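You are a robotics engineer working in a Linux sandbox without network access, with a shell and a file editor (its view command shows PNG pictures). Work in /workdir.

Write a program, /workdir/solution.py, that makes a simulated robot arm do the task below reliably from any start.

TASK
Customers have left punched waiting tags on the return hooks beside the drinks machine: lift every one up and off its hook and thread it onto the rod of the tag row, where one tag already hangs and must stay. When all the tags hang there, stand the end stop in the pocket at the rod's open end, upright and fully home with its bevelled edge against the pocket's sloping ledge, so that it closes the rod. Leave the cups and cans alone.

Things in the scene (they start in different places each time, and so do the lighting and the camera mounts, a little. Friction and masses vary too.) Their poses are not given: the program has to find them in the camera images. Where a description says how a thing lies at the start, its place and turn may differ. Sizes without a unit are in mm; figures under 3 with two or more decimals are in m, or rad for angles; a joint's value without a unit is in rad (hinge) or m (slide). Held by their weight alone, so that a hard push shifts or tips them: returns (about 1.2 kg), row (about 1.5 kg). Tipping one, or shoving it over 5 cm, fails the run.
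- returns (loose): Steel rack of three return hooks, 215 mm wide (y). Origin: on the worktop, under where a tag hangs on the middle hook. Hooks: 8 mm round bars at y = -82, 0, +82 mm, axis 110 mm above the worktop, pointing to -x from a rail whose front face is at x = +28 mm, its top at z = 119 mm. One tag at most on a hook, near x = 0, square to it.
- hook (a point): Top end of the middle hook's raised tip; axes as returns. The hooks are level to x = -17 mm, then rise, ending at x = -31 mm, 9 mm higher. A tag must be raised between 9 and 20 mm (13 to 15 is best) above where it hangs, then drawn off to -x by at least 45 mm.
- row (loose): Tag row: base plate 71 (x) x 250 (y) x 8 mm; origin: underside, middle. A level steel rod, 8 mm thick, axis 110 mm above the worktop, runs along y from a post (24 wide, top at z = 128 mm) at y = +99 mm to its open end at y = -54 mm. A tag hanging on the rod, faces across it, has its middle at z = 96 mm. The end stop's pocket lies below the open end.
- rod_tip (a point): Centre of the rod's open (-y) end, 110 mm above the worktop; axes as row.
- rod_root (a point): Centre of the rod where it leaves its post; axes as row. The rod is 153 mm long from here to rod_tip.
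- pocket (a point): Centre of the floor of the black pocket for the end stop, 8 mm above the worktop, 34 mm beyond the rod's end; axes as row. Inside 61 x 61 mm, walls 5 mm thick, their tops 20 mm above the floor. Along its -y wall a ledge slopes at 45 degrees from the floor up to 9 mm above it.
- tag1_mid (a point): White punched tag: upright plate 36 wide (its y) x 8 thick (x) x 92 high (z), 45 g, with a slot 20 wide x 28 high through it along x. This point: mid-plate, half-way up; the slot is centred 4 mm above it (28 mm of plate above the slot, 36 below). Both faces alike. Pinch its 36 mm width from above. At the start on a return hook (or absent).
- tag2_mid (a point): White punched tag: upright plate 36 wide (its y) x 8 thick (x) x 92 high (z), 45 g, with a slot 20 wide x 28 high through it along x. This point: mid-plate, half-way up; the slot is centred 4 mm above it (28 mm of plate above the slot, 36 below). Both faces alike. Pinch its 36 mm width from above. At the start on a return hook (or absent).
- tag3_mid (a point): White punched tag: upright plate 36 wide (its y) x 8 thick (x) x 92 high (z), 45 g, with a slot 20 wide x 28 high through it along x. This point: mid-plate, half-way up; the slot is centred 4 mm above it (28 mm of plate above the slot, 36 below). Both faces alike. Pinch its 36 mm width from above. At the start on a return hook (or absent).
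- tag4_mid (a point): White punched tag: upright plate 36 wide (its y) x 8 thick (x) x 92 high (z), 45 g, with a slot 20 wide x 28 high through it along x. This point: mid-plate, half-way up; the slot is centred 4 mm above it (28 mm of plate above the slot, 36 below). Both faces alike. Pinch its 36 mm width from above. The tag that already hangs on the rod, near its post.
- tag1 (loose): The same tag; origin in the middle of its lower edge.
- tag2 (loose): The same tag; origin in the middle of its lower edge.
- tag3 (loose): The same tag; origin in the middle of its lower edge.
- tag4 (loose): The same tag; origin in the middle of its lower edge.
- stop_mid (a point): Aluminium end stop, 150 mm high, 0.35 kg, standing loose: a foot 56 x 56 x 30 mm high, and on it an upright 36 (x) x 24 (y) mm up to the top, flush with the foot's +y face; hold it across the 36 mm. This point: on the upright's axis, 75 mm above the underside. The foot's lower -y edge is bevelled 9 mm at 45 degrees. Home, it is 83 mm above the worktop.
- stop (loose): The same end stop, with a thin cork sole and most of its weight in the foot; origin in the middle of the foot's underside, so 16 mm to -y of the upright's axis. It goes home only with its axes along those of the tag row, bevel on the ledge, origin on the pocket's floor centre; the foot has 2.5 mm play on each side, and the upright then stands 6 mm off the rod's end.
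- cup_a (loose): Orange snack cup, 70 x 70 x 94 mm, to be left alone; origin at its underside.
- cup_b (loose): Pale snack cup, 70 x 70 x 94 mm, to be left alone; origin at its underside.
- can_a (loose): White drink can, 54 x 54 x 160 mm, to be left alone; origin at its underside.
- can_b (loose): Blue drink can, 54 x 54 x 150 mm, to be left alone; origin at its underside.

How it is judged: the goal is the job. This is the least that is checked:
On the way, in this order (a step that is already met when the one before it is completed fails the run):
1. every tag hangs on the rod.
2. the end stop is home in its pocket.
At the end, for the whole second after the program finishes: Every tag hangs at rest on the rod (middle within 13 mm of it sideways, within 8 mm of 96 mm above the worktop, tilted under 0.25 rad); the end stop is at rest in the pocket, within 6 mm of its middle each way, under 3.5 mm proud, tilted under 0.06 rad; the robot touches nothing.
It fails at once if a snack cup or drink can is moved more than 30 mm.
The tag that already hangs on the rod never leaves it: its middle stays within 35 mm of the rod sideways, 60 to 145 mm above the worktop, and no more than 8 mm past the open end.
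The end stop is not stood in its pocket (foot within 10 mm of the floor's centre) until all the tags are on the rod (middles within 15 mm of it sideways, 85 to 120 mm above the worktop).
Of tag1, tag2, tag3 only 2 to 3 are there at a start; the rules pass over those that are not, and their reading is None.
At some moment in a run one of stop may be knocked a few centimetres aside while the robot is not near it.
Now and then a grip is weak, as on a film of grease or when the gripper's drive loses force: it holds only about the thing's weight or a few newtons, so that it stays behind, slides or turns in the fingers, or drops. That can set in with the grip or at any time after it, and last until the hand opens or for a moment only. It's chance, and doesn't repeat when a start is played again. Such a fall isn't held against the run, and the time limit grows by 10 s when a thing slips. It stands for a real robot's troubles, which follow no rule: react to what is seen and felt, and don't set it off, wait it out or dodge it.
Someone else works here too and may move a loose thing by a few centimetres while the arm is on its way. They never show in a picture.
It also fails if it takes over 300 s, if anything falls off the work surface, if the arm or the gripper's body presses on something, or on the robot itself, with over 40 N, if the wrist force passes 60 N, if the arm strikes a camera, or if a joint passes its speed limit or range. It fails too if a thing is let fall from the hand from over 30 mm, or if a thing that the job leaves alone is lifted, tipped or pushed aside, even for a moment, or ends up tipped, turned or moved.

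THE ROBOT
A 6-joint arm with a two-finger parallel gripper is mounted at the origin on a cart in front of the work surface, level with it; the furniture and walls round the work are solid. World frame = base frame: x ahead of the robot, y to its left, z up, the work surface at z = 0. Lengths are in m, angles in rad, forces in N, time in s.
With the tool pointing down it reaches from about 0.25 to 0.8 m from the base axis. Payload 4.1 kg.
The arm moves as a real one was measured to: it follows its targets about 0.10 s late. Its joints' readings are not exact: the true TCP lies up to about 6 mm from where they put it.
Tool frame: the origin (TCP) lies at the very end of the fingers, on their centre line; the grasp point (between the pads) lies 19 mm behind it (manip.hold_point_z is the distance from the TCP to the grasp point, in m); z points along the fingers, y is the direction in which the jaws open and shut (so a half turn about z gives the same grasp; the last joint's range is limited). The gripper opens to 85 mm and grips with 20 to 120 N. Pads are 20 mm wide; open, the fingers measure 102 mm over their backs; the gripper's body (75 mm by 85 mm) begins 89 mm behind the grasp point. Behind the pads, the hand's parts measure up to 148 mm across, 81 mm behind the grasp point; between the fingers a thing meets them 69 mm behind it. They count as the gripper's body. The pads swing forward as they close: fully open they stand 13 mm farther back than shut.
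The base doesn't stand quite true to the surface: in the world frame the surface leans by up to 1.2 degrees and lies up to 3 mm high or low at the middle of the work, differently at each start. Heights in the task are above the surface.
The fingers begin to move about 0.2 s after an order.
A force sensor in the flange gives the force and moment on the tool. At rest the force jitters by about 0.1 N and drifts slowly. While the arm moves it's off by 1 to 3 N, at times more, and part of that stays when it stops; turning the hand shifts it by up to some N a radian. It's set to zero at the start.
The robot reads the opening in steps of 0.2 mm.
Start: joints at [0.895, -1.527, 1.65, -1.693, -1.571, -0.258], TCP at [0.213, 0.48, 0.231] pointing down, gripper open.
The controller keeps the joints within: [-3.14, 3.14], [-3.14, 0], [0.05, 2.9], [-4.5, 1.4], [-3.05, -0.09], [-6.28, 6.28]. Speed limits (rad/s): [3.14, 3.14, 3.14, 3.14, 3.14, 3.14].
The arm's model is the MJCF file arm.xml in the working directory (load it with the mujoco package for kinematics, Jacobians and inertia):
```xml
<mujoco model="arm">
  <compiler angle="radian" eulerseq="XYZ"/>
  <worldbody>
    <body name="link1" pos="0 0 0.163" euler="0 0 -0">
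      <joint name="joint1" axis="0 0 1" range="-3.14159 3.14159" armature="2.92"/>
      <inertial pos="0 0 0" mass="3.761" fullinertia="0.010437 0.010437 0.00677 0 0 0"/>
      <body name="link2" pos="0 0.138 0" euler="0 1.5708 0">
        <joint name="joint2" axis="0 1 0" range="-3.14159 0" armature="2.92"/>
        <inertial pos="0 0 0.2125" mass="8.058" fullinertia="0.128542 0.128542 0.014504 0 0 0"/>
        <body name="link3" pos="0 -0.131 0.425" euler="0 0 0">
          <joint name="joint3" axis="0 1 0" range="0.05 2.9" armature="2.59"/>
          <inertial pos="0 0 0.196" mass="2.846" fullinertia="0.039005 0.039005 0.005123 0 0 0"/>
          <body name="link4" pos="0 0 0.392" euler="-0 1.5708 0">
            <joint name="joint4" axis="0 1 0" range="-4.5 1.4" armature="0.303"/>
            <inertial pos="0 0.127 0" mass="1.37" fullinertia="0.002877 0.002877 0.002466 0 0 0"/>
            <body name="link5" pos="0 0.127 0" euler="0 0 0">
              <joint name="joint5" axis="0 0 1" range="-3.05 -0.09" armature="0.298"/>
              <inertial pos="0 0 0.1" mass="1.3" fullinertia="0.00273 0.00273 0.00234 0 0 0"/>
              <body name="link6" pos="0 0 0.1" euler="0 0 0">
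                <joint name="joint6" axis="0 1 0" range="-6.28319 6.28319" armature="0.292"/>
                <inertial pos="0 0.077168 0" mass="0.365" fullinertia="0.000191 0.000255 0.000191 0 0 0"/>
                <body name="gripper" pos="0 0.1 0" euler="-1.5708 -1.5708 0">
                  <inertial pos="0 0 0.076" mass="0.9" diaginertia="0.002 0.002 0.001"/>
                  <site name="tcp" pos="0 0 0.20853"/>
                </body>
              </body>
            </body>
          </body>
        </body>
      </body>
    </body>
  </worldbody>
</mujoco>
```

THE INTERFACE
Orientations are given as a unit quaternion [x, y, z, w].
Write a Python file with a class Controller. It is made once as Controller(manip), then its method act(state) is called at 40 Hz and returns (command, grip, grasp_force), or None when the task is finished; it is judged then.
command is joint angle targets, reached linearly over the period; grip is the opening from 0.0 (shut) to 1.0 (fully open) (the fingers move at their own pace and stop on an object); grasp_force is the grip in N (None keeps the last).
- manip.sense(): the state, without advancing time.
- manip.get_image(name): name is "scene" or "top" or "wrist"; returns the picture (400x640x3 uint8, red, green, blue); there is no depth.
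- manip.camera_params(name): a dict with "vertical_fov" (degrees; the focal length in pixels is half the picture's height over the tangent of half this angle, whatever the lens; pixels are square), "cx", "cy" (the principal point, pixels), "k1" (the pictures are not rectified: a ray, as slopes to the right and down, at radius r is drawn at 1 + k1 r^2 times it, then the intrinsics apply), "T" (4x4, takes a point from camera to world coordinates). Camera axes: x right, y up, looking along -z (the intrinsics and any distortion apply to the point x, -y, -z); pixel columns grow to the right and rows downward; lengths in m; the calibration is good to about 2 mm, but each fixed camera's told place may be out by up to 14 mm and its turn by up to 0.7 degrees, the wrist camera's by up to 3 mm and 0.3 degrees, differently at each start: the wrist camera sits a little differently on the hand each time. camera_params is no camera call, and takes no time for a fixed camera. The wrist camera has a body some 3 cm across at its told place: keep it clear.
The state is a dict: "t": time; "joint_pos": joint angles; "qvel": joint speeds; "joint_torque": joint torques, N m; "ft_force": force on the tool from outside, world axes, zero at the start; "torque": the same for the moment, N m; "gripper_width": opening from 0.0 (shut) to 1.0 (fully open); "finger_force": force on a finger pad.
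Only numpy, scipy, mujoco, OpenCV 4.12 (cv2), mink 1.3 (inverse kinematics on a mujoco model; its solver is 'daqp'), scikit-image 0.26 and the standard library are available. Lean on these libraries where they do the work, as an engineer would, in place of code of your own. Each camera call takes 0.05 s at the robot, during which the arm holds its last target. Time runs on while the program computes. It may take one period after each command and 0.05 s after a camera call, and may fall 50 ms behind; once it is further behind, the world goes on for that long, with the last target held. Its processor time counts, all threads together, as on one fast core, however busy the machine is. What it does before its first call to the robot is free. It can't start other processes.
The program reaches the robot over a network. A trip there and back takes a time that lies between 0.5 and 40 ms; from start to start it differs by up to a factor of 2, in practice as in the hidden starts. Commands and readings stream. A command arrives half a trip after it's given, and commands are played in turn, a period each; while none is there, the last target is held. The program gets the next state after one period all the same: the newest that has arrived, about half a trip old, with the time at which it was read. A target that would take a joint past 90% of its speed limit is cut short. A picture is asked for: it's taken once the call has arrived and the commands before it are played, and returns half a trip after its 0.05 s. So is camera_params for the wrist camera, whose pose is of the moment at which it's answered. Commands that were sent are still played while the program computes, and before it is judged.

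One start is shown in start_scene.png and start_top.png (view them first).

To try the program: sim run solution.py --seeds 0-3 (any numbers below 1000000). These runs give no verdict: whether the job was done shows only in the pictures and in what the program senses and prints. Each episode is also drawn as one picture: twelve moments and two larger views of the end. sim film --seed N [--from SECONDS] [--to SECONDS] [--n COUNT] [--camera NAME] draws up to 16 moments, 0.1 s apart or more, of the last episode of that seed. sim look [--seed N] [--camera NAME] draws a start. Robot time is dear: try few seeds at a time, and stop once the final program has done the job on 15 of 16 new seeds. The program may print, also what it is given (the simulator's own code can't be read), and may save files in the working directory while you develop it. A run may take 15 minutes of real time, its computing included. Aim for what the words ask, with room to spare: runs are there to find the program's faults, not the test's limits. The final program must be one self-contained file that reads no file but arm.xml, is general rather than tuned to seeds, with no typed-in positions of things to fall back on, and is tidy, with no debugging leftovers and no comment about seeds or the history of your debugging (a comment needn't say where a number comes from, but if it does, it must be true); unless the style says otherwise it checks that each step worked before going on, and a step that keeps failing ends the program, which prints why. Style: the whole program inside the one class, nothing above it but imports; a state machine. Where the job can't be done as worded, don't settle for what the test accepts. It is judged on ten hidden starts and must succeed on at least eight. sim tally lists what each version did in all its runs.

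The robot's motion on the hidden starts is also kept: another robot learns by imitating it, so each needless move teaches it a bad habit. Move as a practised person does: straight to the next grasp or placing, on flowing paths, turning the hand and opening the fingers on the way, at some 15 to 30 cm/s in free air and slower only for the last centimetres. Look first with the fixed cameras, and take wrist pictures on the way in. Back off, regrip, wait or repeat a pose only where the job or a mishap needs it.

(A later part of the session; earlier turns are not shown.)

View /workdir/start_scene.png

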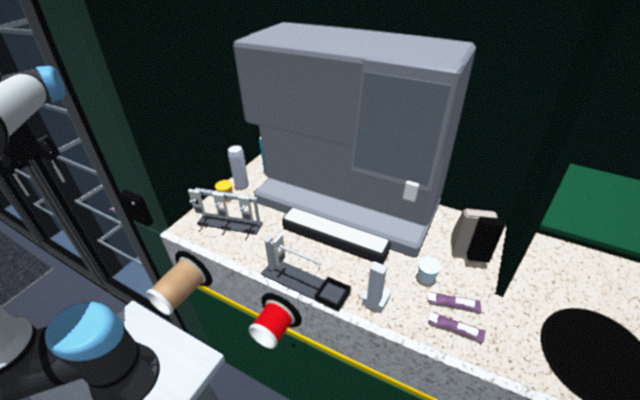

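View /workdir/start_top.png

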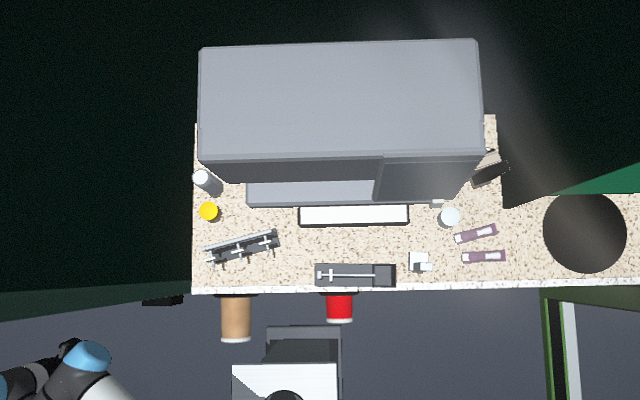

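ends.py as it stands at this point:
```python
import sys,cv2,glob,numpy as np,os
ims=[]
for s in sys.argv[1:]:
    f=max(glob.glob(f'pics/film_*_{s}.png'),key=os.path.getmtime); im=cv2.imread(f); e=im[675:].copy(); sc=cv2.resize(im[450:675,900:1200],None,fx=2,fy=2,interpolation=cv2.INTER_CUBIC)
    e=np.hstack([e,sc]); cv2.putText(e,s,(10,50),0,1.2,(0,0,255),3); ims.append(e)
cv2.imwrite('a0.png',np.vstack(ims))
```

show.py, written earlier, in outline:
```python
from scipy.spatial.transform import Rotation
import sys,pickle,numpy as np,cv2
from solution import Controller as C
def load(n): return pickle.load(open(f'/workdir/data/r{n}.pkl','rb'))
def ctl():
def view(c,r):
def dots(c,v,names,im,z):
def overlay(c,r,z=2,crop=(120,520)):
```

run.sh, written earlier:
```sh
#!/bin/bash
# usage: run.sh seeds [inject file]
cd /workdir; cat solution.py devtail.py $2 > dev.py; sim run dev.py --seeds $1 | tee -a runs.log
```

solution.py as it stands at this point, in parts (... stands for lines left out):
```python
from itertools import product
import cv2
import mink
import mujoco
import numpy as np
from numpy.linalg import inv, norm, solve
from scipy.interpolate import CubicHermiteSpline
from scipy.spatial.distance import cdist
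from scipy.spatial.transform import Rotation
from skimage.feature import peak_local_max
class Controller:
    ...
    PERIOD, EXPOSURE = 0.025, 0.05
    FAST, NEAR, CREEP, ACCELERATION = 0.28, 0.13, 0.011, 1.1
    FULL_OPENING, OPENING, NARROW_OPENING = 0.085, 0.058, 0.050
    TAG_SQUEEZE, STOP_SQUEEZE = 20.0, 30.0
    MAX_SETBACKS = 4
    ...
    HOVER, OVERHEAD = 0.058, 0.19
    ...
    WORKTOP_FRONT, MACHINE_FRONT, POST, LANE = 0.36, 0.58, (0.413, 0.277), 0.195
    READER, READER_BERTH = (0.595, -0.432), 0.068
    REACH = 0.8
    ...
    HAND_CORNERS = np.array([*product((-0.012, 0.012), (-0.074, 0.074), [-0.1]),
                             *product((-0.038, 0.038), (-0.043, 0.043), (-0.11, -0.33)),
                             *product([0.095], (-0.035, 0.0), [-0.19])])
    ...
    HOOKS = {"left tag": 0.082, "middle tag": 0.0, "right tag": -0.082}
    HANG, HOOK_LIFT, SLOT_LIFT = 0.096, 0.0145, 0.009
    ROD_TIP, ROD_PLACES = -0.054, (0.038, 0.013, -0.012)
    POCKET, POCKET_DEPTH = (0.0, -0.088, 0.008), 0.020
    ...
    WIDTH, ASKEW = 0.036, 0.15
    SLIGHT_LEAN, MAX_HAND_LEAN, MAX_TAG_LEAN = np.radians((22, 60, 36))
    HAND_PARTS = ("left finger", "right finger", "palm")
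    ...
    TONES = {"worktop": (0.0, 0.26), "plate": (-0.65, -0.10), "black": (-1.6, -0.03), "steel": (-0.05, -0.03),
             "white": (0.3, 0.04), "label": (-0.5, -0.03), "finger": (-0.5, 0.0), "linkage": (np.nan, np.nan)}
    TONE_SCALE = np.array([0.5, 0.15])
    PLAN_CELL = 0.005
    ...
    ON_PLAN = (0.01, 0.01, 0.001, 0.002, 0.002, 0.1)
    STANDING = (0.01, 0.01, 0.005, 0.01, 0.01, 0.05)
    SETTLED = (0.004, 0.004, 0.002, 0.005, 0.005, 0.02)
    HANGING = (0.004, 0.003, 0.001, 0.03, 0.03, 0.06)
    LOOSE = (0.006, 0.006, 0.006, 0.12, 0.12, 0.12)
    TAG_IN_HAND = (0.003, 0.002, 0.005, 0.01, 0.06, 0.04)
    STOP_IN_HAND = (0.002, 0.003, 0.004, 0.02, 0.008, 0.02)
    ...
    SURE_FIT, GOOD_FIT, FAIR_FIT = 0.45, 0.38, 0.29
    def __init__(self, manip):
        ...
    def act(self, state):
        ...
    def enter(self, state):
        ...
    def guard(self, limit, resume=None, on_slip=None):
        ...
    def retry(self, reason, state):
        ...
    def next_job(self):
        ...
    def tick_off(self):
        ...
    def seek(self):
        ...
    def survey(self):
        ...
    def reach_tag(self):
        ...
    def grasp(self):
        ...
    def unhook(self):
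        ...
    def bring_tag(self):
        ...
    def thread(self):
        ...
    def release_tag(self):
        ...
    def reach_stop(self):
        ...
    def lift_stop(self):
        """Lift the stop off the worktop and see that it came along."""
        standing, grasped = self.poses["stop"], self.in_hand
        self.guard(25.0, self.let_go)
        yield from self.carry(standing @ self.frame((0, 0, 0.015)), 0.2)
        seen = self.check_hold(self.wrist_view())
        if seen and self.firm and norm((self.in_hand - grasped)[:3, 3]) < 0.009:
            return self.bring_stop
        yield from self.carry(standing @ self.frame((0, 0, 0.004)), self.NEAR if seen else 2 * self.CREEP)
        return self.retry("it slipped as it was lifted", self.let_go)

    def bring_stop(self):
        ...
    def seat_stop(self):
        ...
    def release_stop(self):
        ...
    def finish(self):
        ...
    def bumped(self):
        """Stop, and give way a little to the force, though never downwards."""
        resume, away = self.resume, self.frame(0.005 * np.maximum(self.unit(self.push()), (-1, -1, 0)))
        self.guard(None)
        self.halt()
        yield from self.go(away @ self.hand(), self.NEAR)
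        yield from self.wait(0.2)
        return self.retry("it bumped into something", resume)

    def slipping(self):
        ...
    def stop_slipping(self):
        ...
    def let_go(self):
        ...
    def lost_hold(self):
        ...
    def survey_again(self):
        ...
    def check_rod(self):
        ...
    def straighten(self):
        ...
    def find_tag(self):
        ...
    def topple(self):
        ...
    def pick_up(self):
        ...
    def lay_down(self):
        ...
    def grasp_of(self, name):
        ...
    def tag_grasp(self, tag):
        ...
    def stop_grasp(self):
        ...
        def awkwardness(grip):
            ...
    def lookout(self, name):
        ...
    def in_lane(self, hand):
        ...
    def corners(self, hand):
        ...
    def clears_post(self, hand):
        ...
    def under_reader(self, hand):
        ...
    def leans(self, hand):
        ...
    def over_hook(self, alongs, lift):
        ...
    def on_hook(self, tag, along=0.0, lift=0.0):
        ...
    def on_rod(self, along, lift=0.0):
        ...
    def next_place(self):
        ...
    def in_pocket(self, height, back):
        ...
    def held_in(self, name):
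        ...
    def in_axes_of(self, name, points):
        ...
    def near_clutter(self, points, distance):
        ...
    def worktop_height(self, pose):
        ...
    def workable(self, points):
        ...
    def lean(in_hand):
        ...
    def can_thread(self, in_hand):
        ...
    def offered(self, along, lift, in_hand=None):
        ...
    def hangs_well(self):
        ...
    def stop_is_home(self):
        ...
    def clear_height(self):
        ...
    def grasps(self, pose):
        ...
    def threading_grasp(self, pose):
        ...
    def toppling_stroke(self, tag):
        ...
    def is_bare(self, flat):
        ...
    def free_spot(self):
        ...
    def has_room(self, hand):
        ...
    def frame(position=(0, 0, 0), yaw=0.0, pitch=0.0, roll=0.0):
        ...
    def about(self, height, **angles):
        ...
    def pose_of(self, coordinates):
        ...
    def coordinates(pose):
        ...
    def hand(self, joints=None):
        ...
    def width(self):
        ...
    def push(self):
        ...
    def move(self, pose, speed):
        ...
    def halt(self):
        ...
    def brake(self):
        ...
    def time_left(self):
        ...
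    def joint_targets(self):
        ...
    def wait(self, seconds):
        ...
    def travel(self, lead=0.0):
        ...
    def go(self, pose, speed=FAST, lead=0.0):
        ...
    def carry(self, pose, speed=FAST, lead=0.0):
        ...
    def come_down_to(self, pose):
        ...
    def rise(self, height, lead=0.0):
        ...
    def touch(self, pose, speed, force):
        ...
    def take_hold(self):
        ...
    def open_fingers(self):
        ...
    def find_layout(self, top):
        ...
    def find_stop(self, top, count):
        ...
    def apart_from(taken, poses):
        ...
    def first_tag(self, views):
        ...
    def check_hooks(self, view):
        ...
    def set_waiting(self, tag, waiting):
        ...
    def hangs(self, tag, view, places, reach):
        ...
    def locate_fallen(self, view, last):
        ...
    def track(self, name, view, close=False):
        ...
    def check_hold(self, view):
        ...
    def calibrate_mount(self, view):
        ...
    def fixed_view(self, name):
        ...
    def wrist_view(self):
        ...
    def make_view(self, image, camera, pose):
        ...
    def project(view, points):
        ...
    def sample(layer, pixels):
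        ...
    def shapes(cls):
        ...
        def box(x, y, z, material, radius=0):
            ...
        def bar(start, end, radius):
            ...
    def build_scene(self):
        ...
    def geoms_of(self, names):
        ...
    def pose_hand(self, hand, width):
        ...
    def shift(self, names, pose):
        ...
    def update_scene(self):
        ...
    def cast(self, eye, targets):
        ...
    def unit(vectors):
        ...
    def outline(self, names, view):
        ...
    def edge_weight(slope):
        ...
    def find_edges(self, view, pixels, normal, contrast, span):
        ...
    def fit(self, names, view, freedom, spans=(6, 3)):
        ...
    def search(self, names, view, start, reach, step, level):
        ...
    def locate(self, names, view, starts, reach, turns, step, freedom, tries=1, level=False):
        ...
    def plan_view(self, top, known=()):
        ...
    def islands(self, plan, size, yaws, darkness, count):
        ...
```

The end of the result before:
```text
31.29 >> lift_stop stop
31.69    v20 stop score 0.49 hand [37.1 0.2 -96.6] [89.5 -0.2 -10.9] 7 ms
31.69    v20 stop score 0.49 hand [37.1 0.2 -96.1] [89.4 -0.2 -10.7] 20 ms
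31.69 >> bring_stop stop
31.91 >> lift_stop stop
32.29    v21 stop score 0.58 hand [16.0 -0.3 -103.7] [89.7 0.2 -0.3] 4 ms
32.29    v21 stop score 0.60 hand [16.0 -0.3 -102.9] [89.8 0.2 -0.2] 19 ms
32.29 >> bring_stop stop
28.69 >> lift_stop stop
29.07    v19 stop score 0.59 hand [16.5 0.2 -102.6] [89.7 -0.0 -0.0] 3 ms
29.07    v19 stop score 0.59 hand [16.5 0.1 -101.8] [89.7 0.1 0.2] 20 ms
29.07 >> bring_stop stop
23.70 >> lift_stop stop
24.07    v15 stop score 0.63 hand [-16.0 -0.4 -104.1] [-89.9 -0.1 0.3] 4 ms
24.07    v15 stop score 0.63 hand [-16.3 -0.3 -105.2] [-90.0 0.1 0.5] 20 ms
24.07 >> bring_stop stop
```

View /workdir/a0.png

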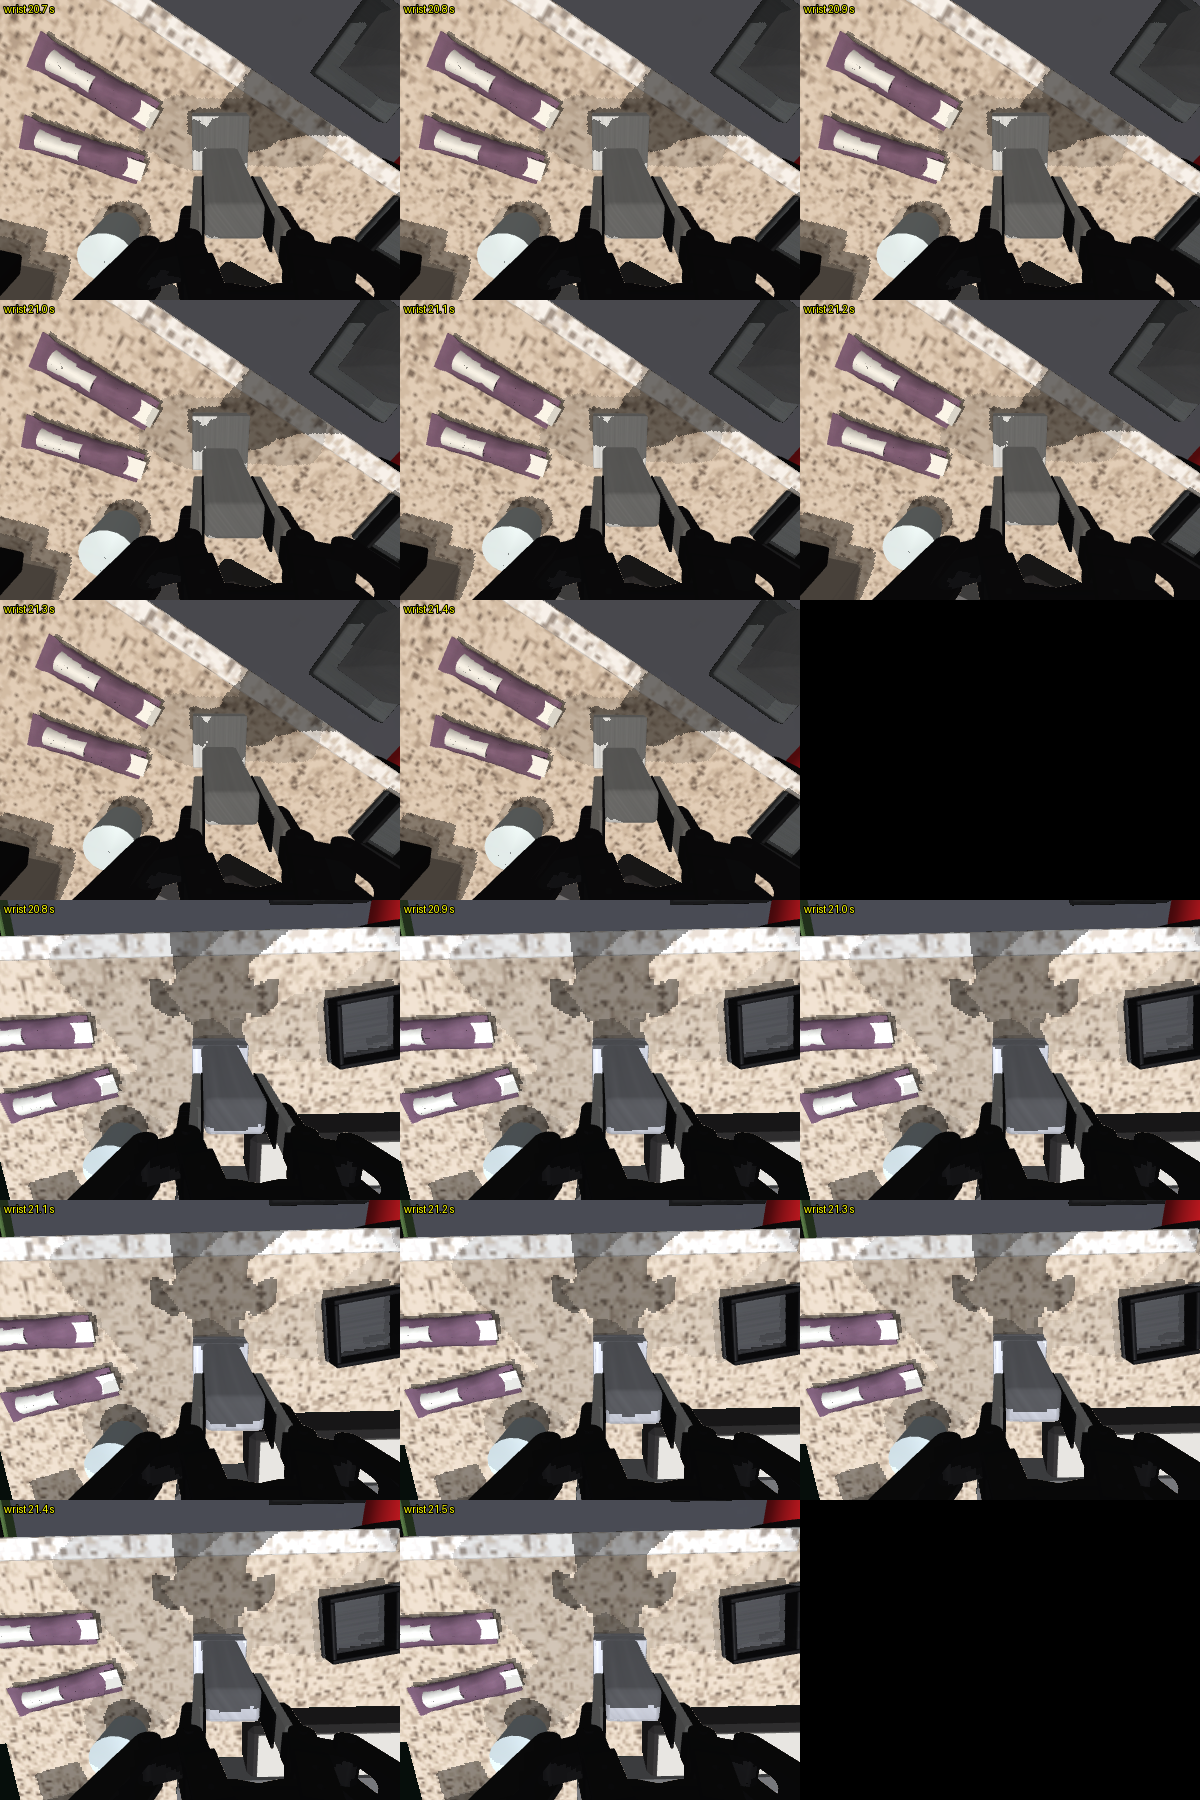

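```bash
cd /workdir && python3 - <<'E'
s=open('solution.py').read()
def rep(a,b):
    global s
    assert s.count(a)==1,(s.count(a),a)
    s=s.replace(a,b)
rep('''        self.guard(25.0, self.let_go)
        yield from self.carry(standing @ self.frame((0, 0, 0.015)), 0.2)
''','''        lift = 0.015 if self.under_reader(self.pose_of(self.goal)) else 0.030
        self.guard(25.0, self.let_go)
        yield from self.carry(standing @ self.frame((0, 0, lift)), 0.2)
''')
rep("norm((self.in_hand - grasped)[:3, 3]) < 0.009:","norm((self.in_hand - grasped)[:3, 3]) < 0.4 * lift:")
rep('''        """Stop, and give way a little to the force, though never downwards."""''','''        """Stop, give way a little to the force, though never downwards, and see whether a held thing has shifted."""''')
rep('''        yield from self.wait(0.2)
        return self.retry("it bumped into something", resume)''','''        yield from self.wait(0.2)
        if self.held:
            self.check_hold(self.wrist_view())
        return self.retry("it bumped into something", resume)''')
open('solution.py','w').write(s)
E
awk 'length>120{print FILENAME": "FNR}' solution.py; cp solution.py v7.py; echo "--- v7" >> final.log; sim run solution.py --seeds 308-311 | tee -a final.log | cut -c1-220; python3 ends.py 308 309 310 311
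```

View /workdir/a0.png

```text
seed 308: ran (44.19 s, 1.12 s of it while the program computed)
  peaks (forces smoothed over 0.04 s; joint_speed as a share of its limit): {'wrist_N': 13.52, 'joint_speed': 0.79}; upsets: ['stop was moved 21 mm at 4.5 s', 'stop knocked at 15.2 s']
  printed:
    30.2 s, stop: it has been moved
    33.7 s, stop: it fell from the fingers
    Done at 42.9 s: 3 tags threaded and the stop is home.
seed 309: ran (36.51 s, 1.52 s of it while the program computed)
  peaks (forces smoothed over 0.04 s; joint_speed as a share of its limit): {'wrist_N': 10.53, 'joint_speed': 0.76}; upsets: ['stop knocked at 18.9 s']
  printed:
    Done at 35.2 s: 3 tags threaded and the stop is home.
seed 310: ran (30.21 s, 0.59 s of it while the program computed)
  peaks (forces smoothed over 0.04 s; joint_speed as a share of its limit): {'wrist_N': 11.44, 'joint_speed': 0.77}
  printed:
    Done at 28.9 s: 2 tags threaded and the stop is home.
seed 311: ran (39.59 s, 0.6 s of it while the program computed)
  peaks (forces smoothed over 0.04 s; joint_speed as a share of its limit): {'wrist_N': 11.94, 'joint_speed': 0.79}
  printed:
    5.1 s, left tag: the grip weakened
    5.7 s, left tag: it is slipping on the hook
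    Done at 38.3 s: 3 tags threaded and the stop is home.
seed 308 drawn, picture: /workdir/pics/film_91_308.png
seed 309 drawn, picture: /workdir/pics/film_91_309.png
seed 310 drawn, picture: /workdir/pics/film_91_310.png
seed 311 drawn, picture: /workdir/pics/film_91_311.png
4 run
```

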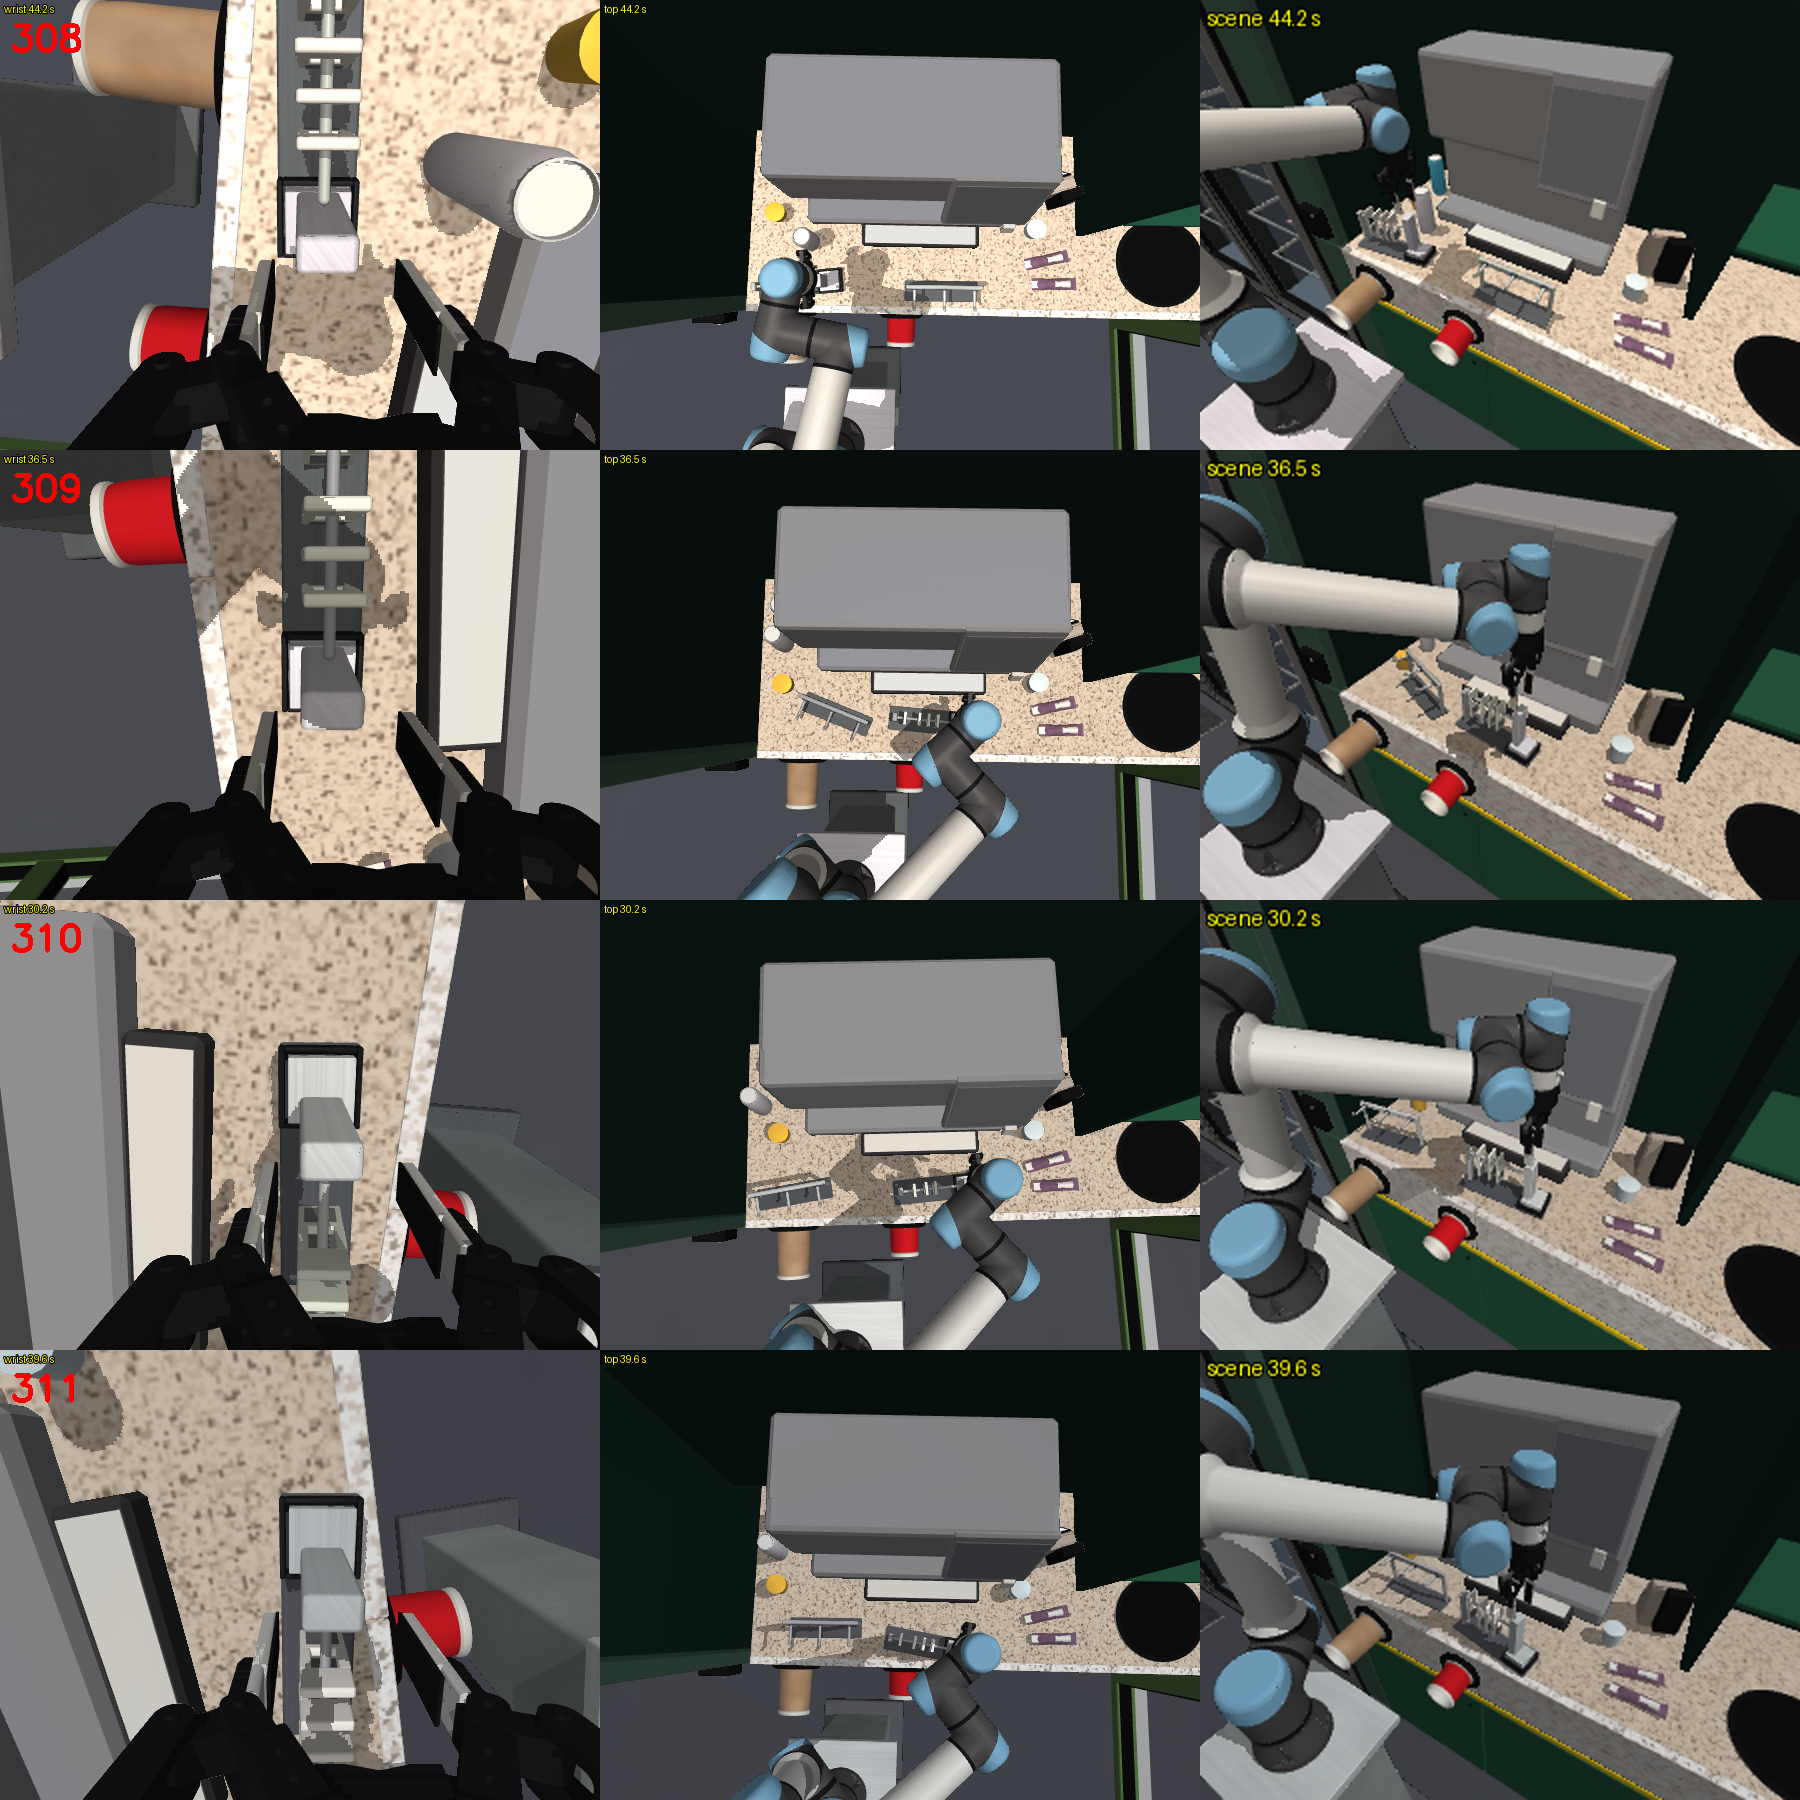

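```bash
cd /workdir && sim film --seed 308 --from 32.4 --to 34.6 --n 12 --camera wrist; sim film --seed 308 --from 32.4 --to 34.6 --n 8 --camera scene; sim tally | tail -4
```

```text
picture: /workdir/pics/part_14_308.png
picture: /workdir/pics/part_15_308.png
version 31, dev149.py: 4 runs, on seeds 111,149,205,221; peak wrist force 15 N, highest fall 0 mm, largest shift of a thing to be left alone 1 mm
version 32, solution.py: 4 runs, on seeds 300-303; peak wrist force 16 N, highest fall 1 mm, largest shift of a thing to be left alone 0 mm
version 33, solution.py: 4 runs, on seeds 304-307; peak wrist force 17 N, highest fall 1 mm, largest shift of a thing to be left alone 0 mm
version 34, solution.py as it stands: 4 runs, on seeds 308-311; peak wrist force 14 N, highest fall 0 mm, largest shift of a thing to be left alone 0 mm
```

```bash
cd /workdir && python3 -c "
import cv2,numpy as np
cv2.imwrite('a0.png',np.vstack([cv2.imread('pics/part_14_308.png'),cv2.imread('pics/part_15_308.png')]))"
```

View /workdir/a0.png

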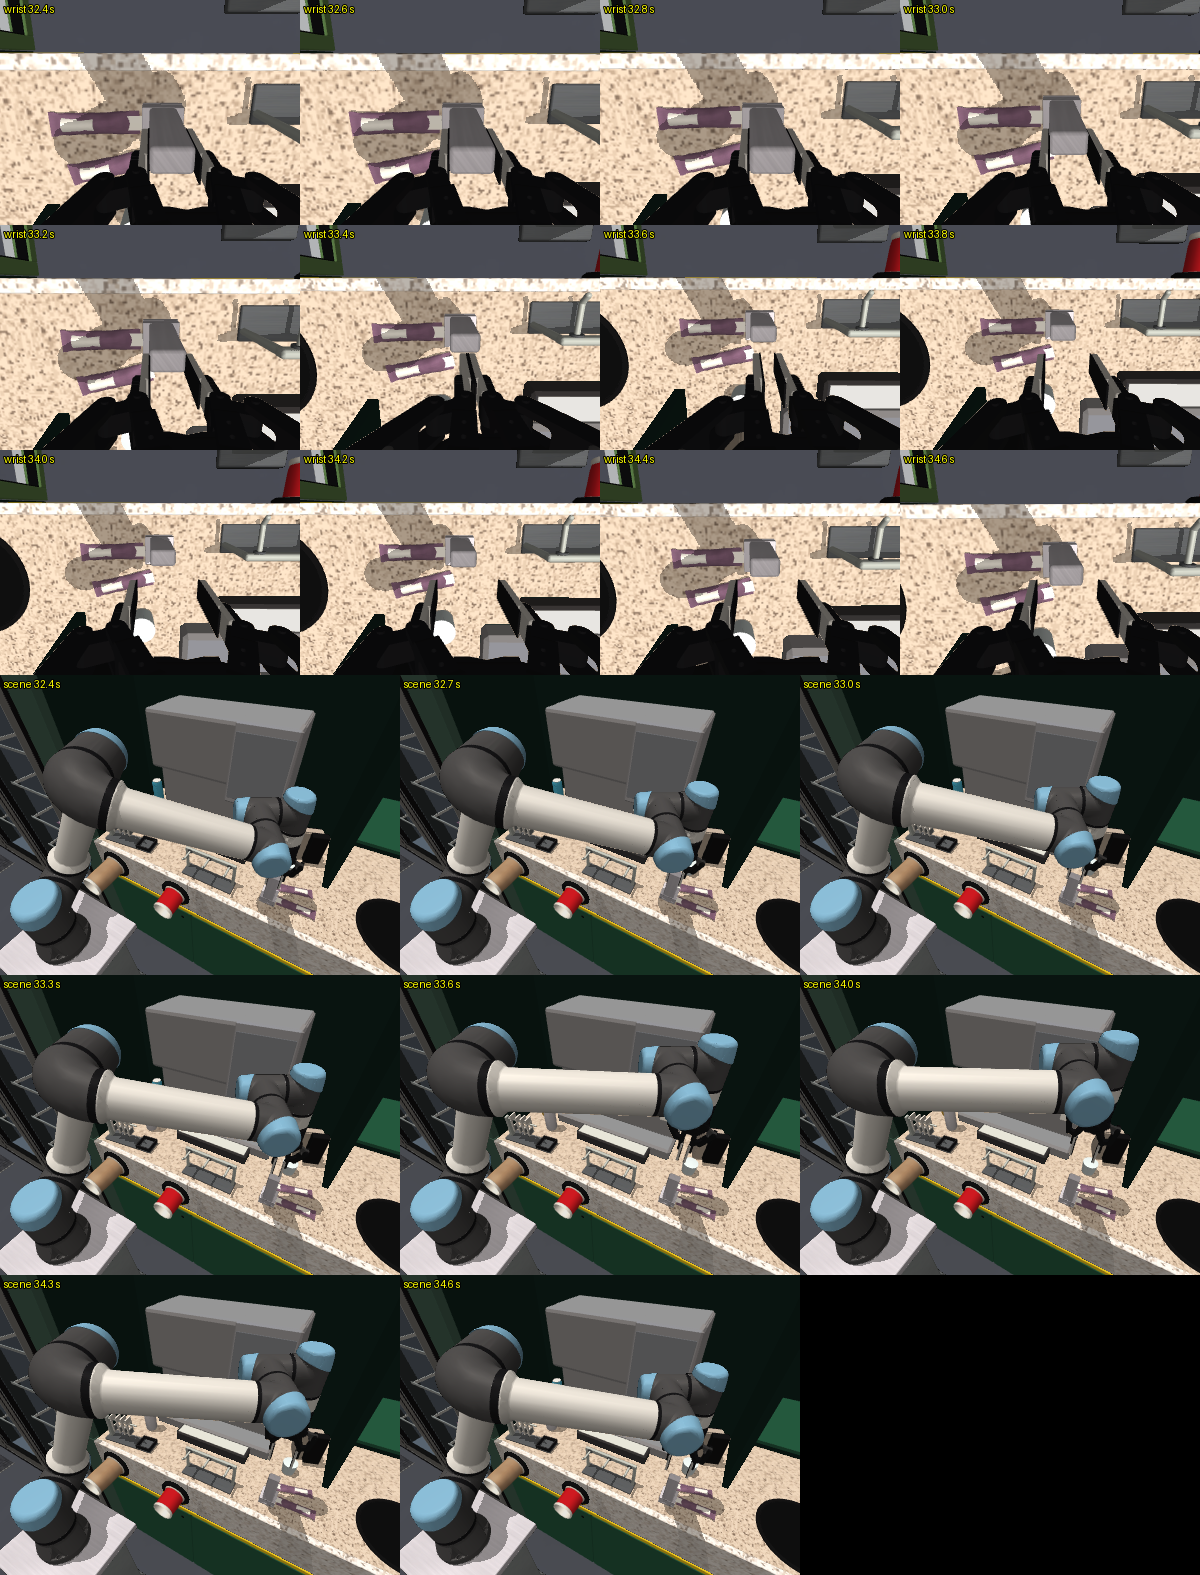

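```bash
cd /workdir && cat inj_mix.py; cat t8.py; cat run.sh
```

```text

class _Mix(Controller):
    """Development only: injected faults, each once."""
    def once(s, key):
        if not hasattr(s, 'done'): s.done = set(); s.until = 0; s.since = (None, 0)
        job = 'stop' if s.subject == 'stop' else len(s.threaded)
        if (job, key) in PLAN and (job, key) not in s.done:
            s.done.add((job, key)); s.say('INJECT', job, key); print('inject', job, key, s.state['t']); return True
        return False
    def inject(s, st, out):
        s.once(None)
        if s.since[0] is not s.routine: s.since = (s.routine, st['t'])
        job = 'stop' if s.subject == 'stop' else len(s.threaded); dt = st['t'] - s.since[1]
        for j, key in PLAN:
            if j == job and key[0] == 'drop' and key[1] == s.name and dt > key[2] and s.held and s.once(key): s.until = st['t'] + 0.2
        return (out[0], 0.45, out[2]) if st['t'] < s.until else out
    def offered(s, along, lift, *a):
        P = super().offered(along, lift, *a)
        if lift == 0.003 and s.once(('crooked',)): return P @ s.frame((0, 0.0052, 0))
        return P
    def track(s, name, view, close=False):
        if not close and s.once(('blind', name)): return False
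        ok = super().track(name, view, close)
        if close and s.once(('offset', s.name)): s.shift([name], s.poses[name] @ s.frame((0.012 if s.name == 'thread' else 0.007, 0, 0)))
        return ok
    def bring_tag(s):
        if s.once(('edge',)):
            yield from s.rise(0.22)
            P = s.poses['row'] @ s.frame((0.085, -0.06, 0.049), 0.0, roll=0.72)
            yield from s.carry(s.frame((0, 0, 0.17)) @ P); yield from s.carry(P, 0.13); yield from s.wait(0.2)
            s.OPENING = 0.085; yield from s.open_fingers(); del s.OPENING
            yield from s.wait(0.5)
            yield from s.go(s.hand() @ s.frame((0, 0, -0.05)), 0.1)
            return s.find_tag
        return (yield from super().bring_tag())
    def check_hooks(s, view):
        super().check_hooks(view)
        if s.subject in s.riders['returns'] and s.once(('offset', 'grasp')): s.poses[s.subject] = s.poses[s.subject] @ s.frame((0, 0.018, 0))
Controller = _Mix
"""In-hand capture range: start the fit from a wrong in-hand pose on recorded pictures."""
from show import *
import time
c=ctl(); rng=np.random.default_rng(1); res=[]
for n in (1884,1891,1889,1888,1922,1930,1933,1941):
    for k,v in enumerate(load(n)['views']):
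        if not v['held'] or not v['fits']: continue
        w=view(c,v); P={('hanging tag' if a=='first tag' else a):b for a,b in v['fits'][-1][1].items()}; c.held=v['held']; H=w['hand']
        c.poses=dict(P); c.in_hand=np.linalg.inv(H)@P[c.held]; c.check_hold(w); ref=c.in_hand; s0=c.fit([c.held],w,c.TAG_IN_HAND,(3,))
        for slide,turn in ((.004,0),(.008,0),(.014,0),(.022,0),(0,0),(.006,.15),(0,-.12),(.012,.12),(.01,-.3)):
            c.in_hand=c.frame((0,0,-slide))@c.frame((0,0,-.015),pitch=turn)@c.frame((0,0,.015))@ref; c.poses=dict(P); c.poses[c.held]=H@c.in_hand
            t=time.time(); ok=c.check_hold(w); e=np.linalg.norm((c.in_hand-ref)[:3,3])*1000
            res.append((c.held=='stop',slide,turn,ok,e,time.time()-t,s0))
            if e>3.5: print(n,k,v['state'],slide,turn,ok,round(e,1),round(s0,2),round(c.fit([c.held],w,c.TAG_IN_HAND,(3,)),2))
r=np.array(res); print(len(r),(r[:,4]>3).mean(),r[:,5].max(),r[r[:,0]==0,6].min(),r[r[:,0]==1,6].min())
#!/bin/bash
# usage: run.sh seeds [inject file]
cd /workdir; cat solution.py devtail.py $2 > dev.py; sim run dev.py --seeds $1 | tee -a runs.log
```

```bash
cd /workdir && cat > t33.py <<'E'
from show import *
import glob
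c=ctl(); rows=[]
for f in sorted(glob.glob('data/r*.pkl')):
    for k,v in enumerate(load(f[6:-4])['views']):
        if v['state']!='lift_stop' or not v['fits'] or not all(n in c.edges for n in v['before']): continue
        w=view(c,v); P=dict(v['fits'][-1][1]); c.held='stop'; H=w['hand']; c.poses=dict(P); c.in_hand=np.linalg.inv(H)@P['stop']; c.check_hold(w); ref=c.in_hand
        s0=c.fit(['stop'],w,c.STOP_IN_HAND); line=''
        for slide in (.012,.020,.026,.030):
            c.in_hand=c.frame((0,0,-slide))@ref; c.poses=dict(P); c.poses['stop']=H@c.in_hand
            s=c.fit(['stop'],w,c.STOP_IN_HAND); e0=(np.linalg.inv(H)@c.poses['stop']-ref)[2,3]; c.poses['stop']=H@c.in_hand
            ok=c.check_hold(w); line+=' | %.2f %3.0f -> %3.0f'%(s,e0*1000,(c.in_hand-ref)[2,3]*1000)
        print(f[6:-4],k,'z %.0f'%(ref[2,3]*1000),'side %+.0f'%np.sign(ref[0,3]),'true %.2f'%s0,line)
E
OMP_NUM_THREADS=1 python3 t33.py
```

```text
2384 15 z 104 side -1 true 0.62  | 0.52  -3 ->   1 | 0.32 -17 ->  -0 | 0.26 -24 ->  -0 | 0.29 -28 ->  -0
2385 14 z 103 side -1 true 0.61  | 0.50  -5 ->   1 | 0.33 -18 ->  -1 | 0.30 -25 ->  -0 | 0.29 -28 ->  -0
2386 19 z 104 side -1 true 0.68  | 0.67  -2 ->  -2 | 0.38 -18 ->   0 | 0.34 -24 ->  -0 | 0.34 -31 ->  -0
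2388 14 z 104 side -1 true 0.70  | 0.70  -2 ->  -2 | 0.38 -18 ->   0 | 0.32 -27 ->  -1 | 0.32 -30 ->   0
2428 14 z 105 side +1 true 0.59  | 0.57  -1 ->  -1 | 0.45  -9 ->  -2 | 0.38 -14 ->  -0 | 0.25 -30 ->  -1
2436 14 z 105 side -1 true 0.59  | 0.54  -3 ->   0 | 0.31 -19 ->  -0 | 0.27 -25 ->   0 | 0.29 -30 ->   0
4630 25 z 102 side -1 true 0.51  | 0.50  -4 ->  -4 | 0.33 -17 ->  -0 | 0.26 -26 ->  -0 | 0.28 -29 ->  -0
4934 21 z 100 side -1 true 0.51  | 0.44  -2 ->  -0 | 0.23 -19 ->  -0 | 0.22 -25 ->  -1 | 0.26 -26 ->   0
4937 25 z 102 side -1 true 0.68  | 0.59  -2 ->   1 | 0.40 -19 ->  -0 | 0.33 -26 ->   0 | 0.32 -30 ->   0
5205 25 z 106 side -1 true 0.70  | 0.67  -1 ->  -1 | 0.31 -19 ->  -0 | 0.27 -24 ->  -0 | 0.25 -28 ->   0
5205 27 z 104 side -1 true 0.66  | 0.63  -1 ->  -1 | 0.44  -7 ->   0 | 0.29 -27 ->   0 | 0.29 -28 ->   1
5381 21 z 104 side -1 true 0.66  | 0.62  -3 ->  -0 | 0.34 -19 ->   0 | 0.29 -25 ->  -1 | 0.28 -29 ->   0
5726 22 z 106 side -1 true 0.72  | 0.64  -1 ->   0 | 0.33 -18 ->   0 | 0.33 -25 ->   0 | 0.24 -29 ->   0
6416 19 z 104 side -1 true 0.62  | 0.59  -3 ->  -3 | 0.27 -18 ->  -0 | 0.23 -25 ->  -1 | 0.24 -29 ->   0
6420 19 z 105 side +1 true 0.61  | 0.59  -1 ->  -1 | 0.42 -12 ->   0 | 0.26 -25 ->   0 | 0.24 -27 ->   0
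6421 14 z 103 side -1 true 0.51  | 0.48  -5 ->  -1 | 0.23 -20 ->   0 | 0.21 -26 ->   0 | 0.26 -31 ->  -0
6920 14 z 132 side -1 true 0.64  | 0.62  -1 ->  -1 | 0.52  -5 ->   0 | 0.32 -24 ->   0 | 0.29 -29 ->   1
6920 16 z 104 side -1 true 0.64  | 0.62  -1 ->  -1 | 0.30 -17 ->  -0 | 0.30 -23 ->  -0 | 0.31 -31 ->   0
6921 19 z 105 side +1 true 0.61  | 0.59  -1 ->  -1 | 0.42 -12 ->   0 | 0.31 -17 ->   0 | 0.29 -22 ->   0
6927 14 z 104 side -1 true 0.59  | 0.57  -2 ->  -2 | 0.31 -16 ->   0 | 0.28 -26 ->   0 | 0.26 -27 ->   0
7260 23 z 102 side +1 true 0.61  | 0.58  -1 ->  -1 | 0.42 -10 ->  -0 | 0.27 -23 ->  -0 | 0.26 -28 ->   0
7261 20 z 103 side +1 true 0.56  | 0.56  -1 ->  -1 | 0.34 -14 ->   0 | 0.28 -22 ->   0 | 0.26 -27 ->   0
7483 19 z 97 side +1 true 0.49  | 0.49  -1 ->  -1 | 0.27 -12 ->  -0 | 0.24 -23 ->   0 | 0.24 -25 ->  -0
7486 19 z 125 side +1 true 0.62  | 0.56  -3 ->  -0 | 0.53  -5 ->  -1 | 0.43 -18 ->  -0 | 0.41 -21 ->  -0
7486 21 z 104 side +1 true 0.62  | 0.63  -1 ->  -1 | 0.57  -3 ->  -0 | 0.39 -16 ->  -1 | 0.24 -30 ->  -1
7490 19 z 103 side +1 true 0.58  | 0.56  -1 ->  -1 | 0.33 -15 ->   0 | 0.29 -22 ->   0 | 0.26 -29 ->   0
7808 19 z 102 side +1 true 0.59  | 0.56  -1 ->  -1 | 0.41  -9 ->   0 | 0.35 -17 ->   0 | 0.28 -30 ->   0
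7809 21 z 103 side +1 true 0.58  | 0.57  -1 ->  -1 | 0.38 -11 ->  -0 | 0.28 -25 ->   0 | 0.26 -29 ->   0
7810 15 z 105 side -1 true 0.63  | 0.54  -3 ->  -0 | 0.35 -19 ->  -0 | 0.29 -25 ->  -0 | 0.27 -29 ->  -0
7816 20 z 97 side +1 true 0.48  | 0.50  -1 ->  -1 | 0.40  -3 ->   0 | 0.26 -24 ->  -1 | 0.26 -25 ->  -1
```

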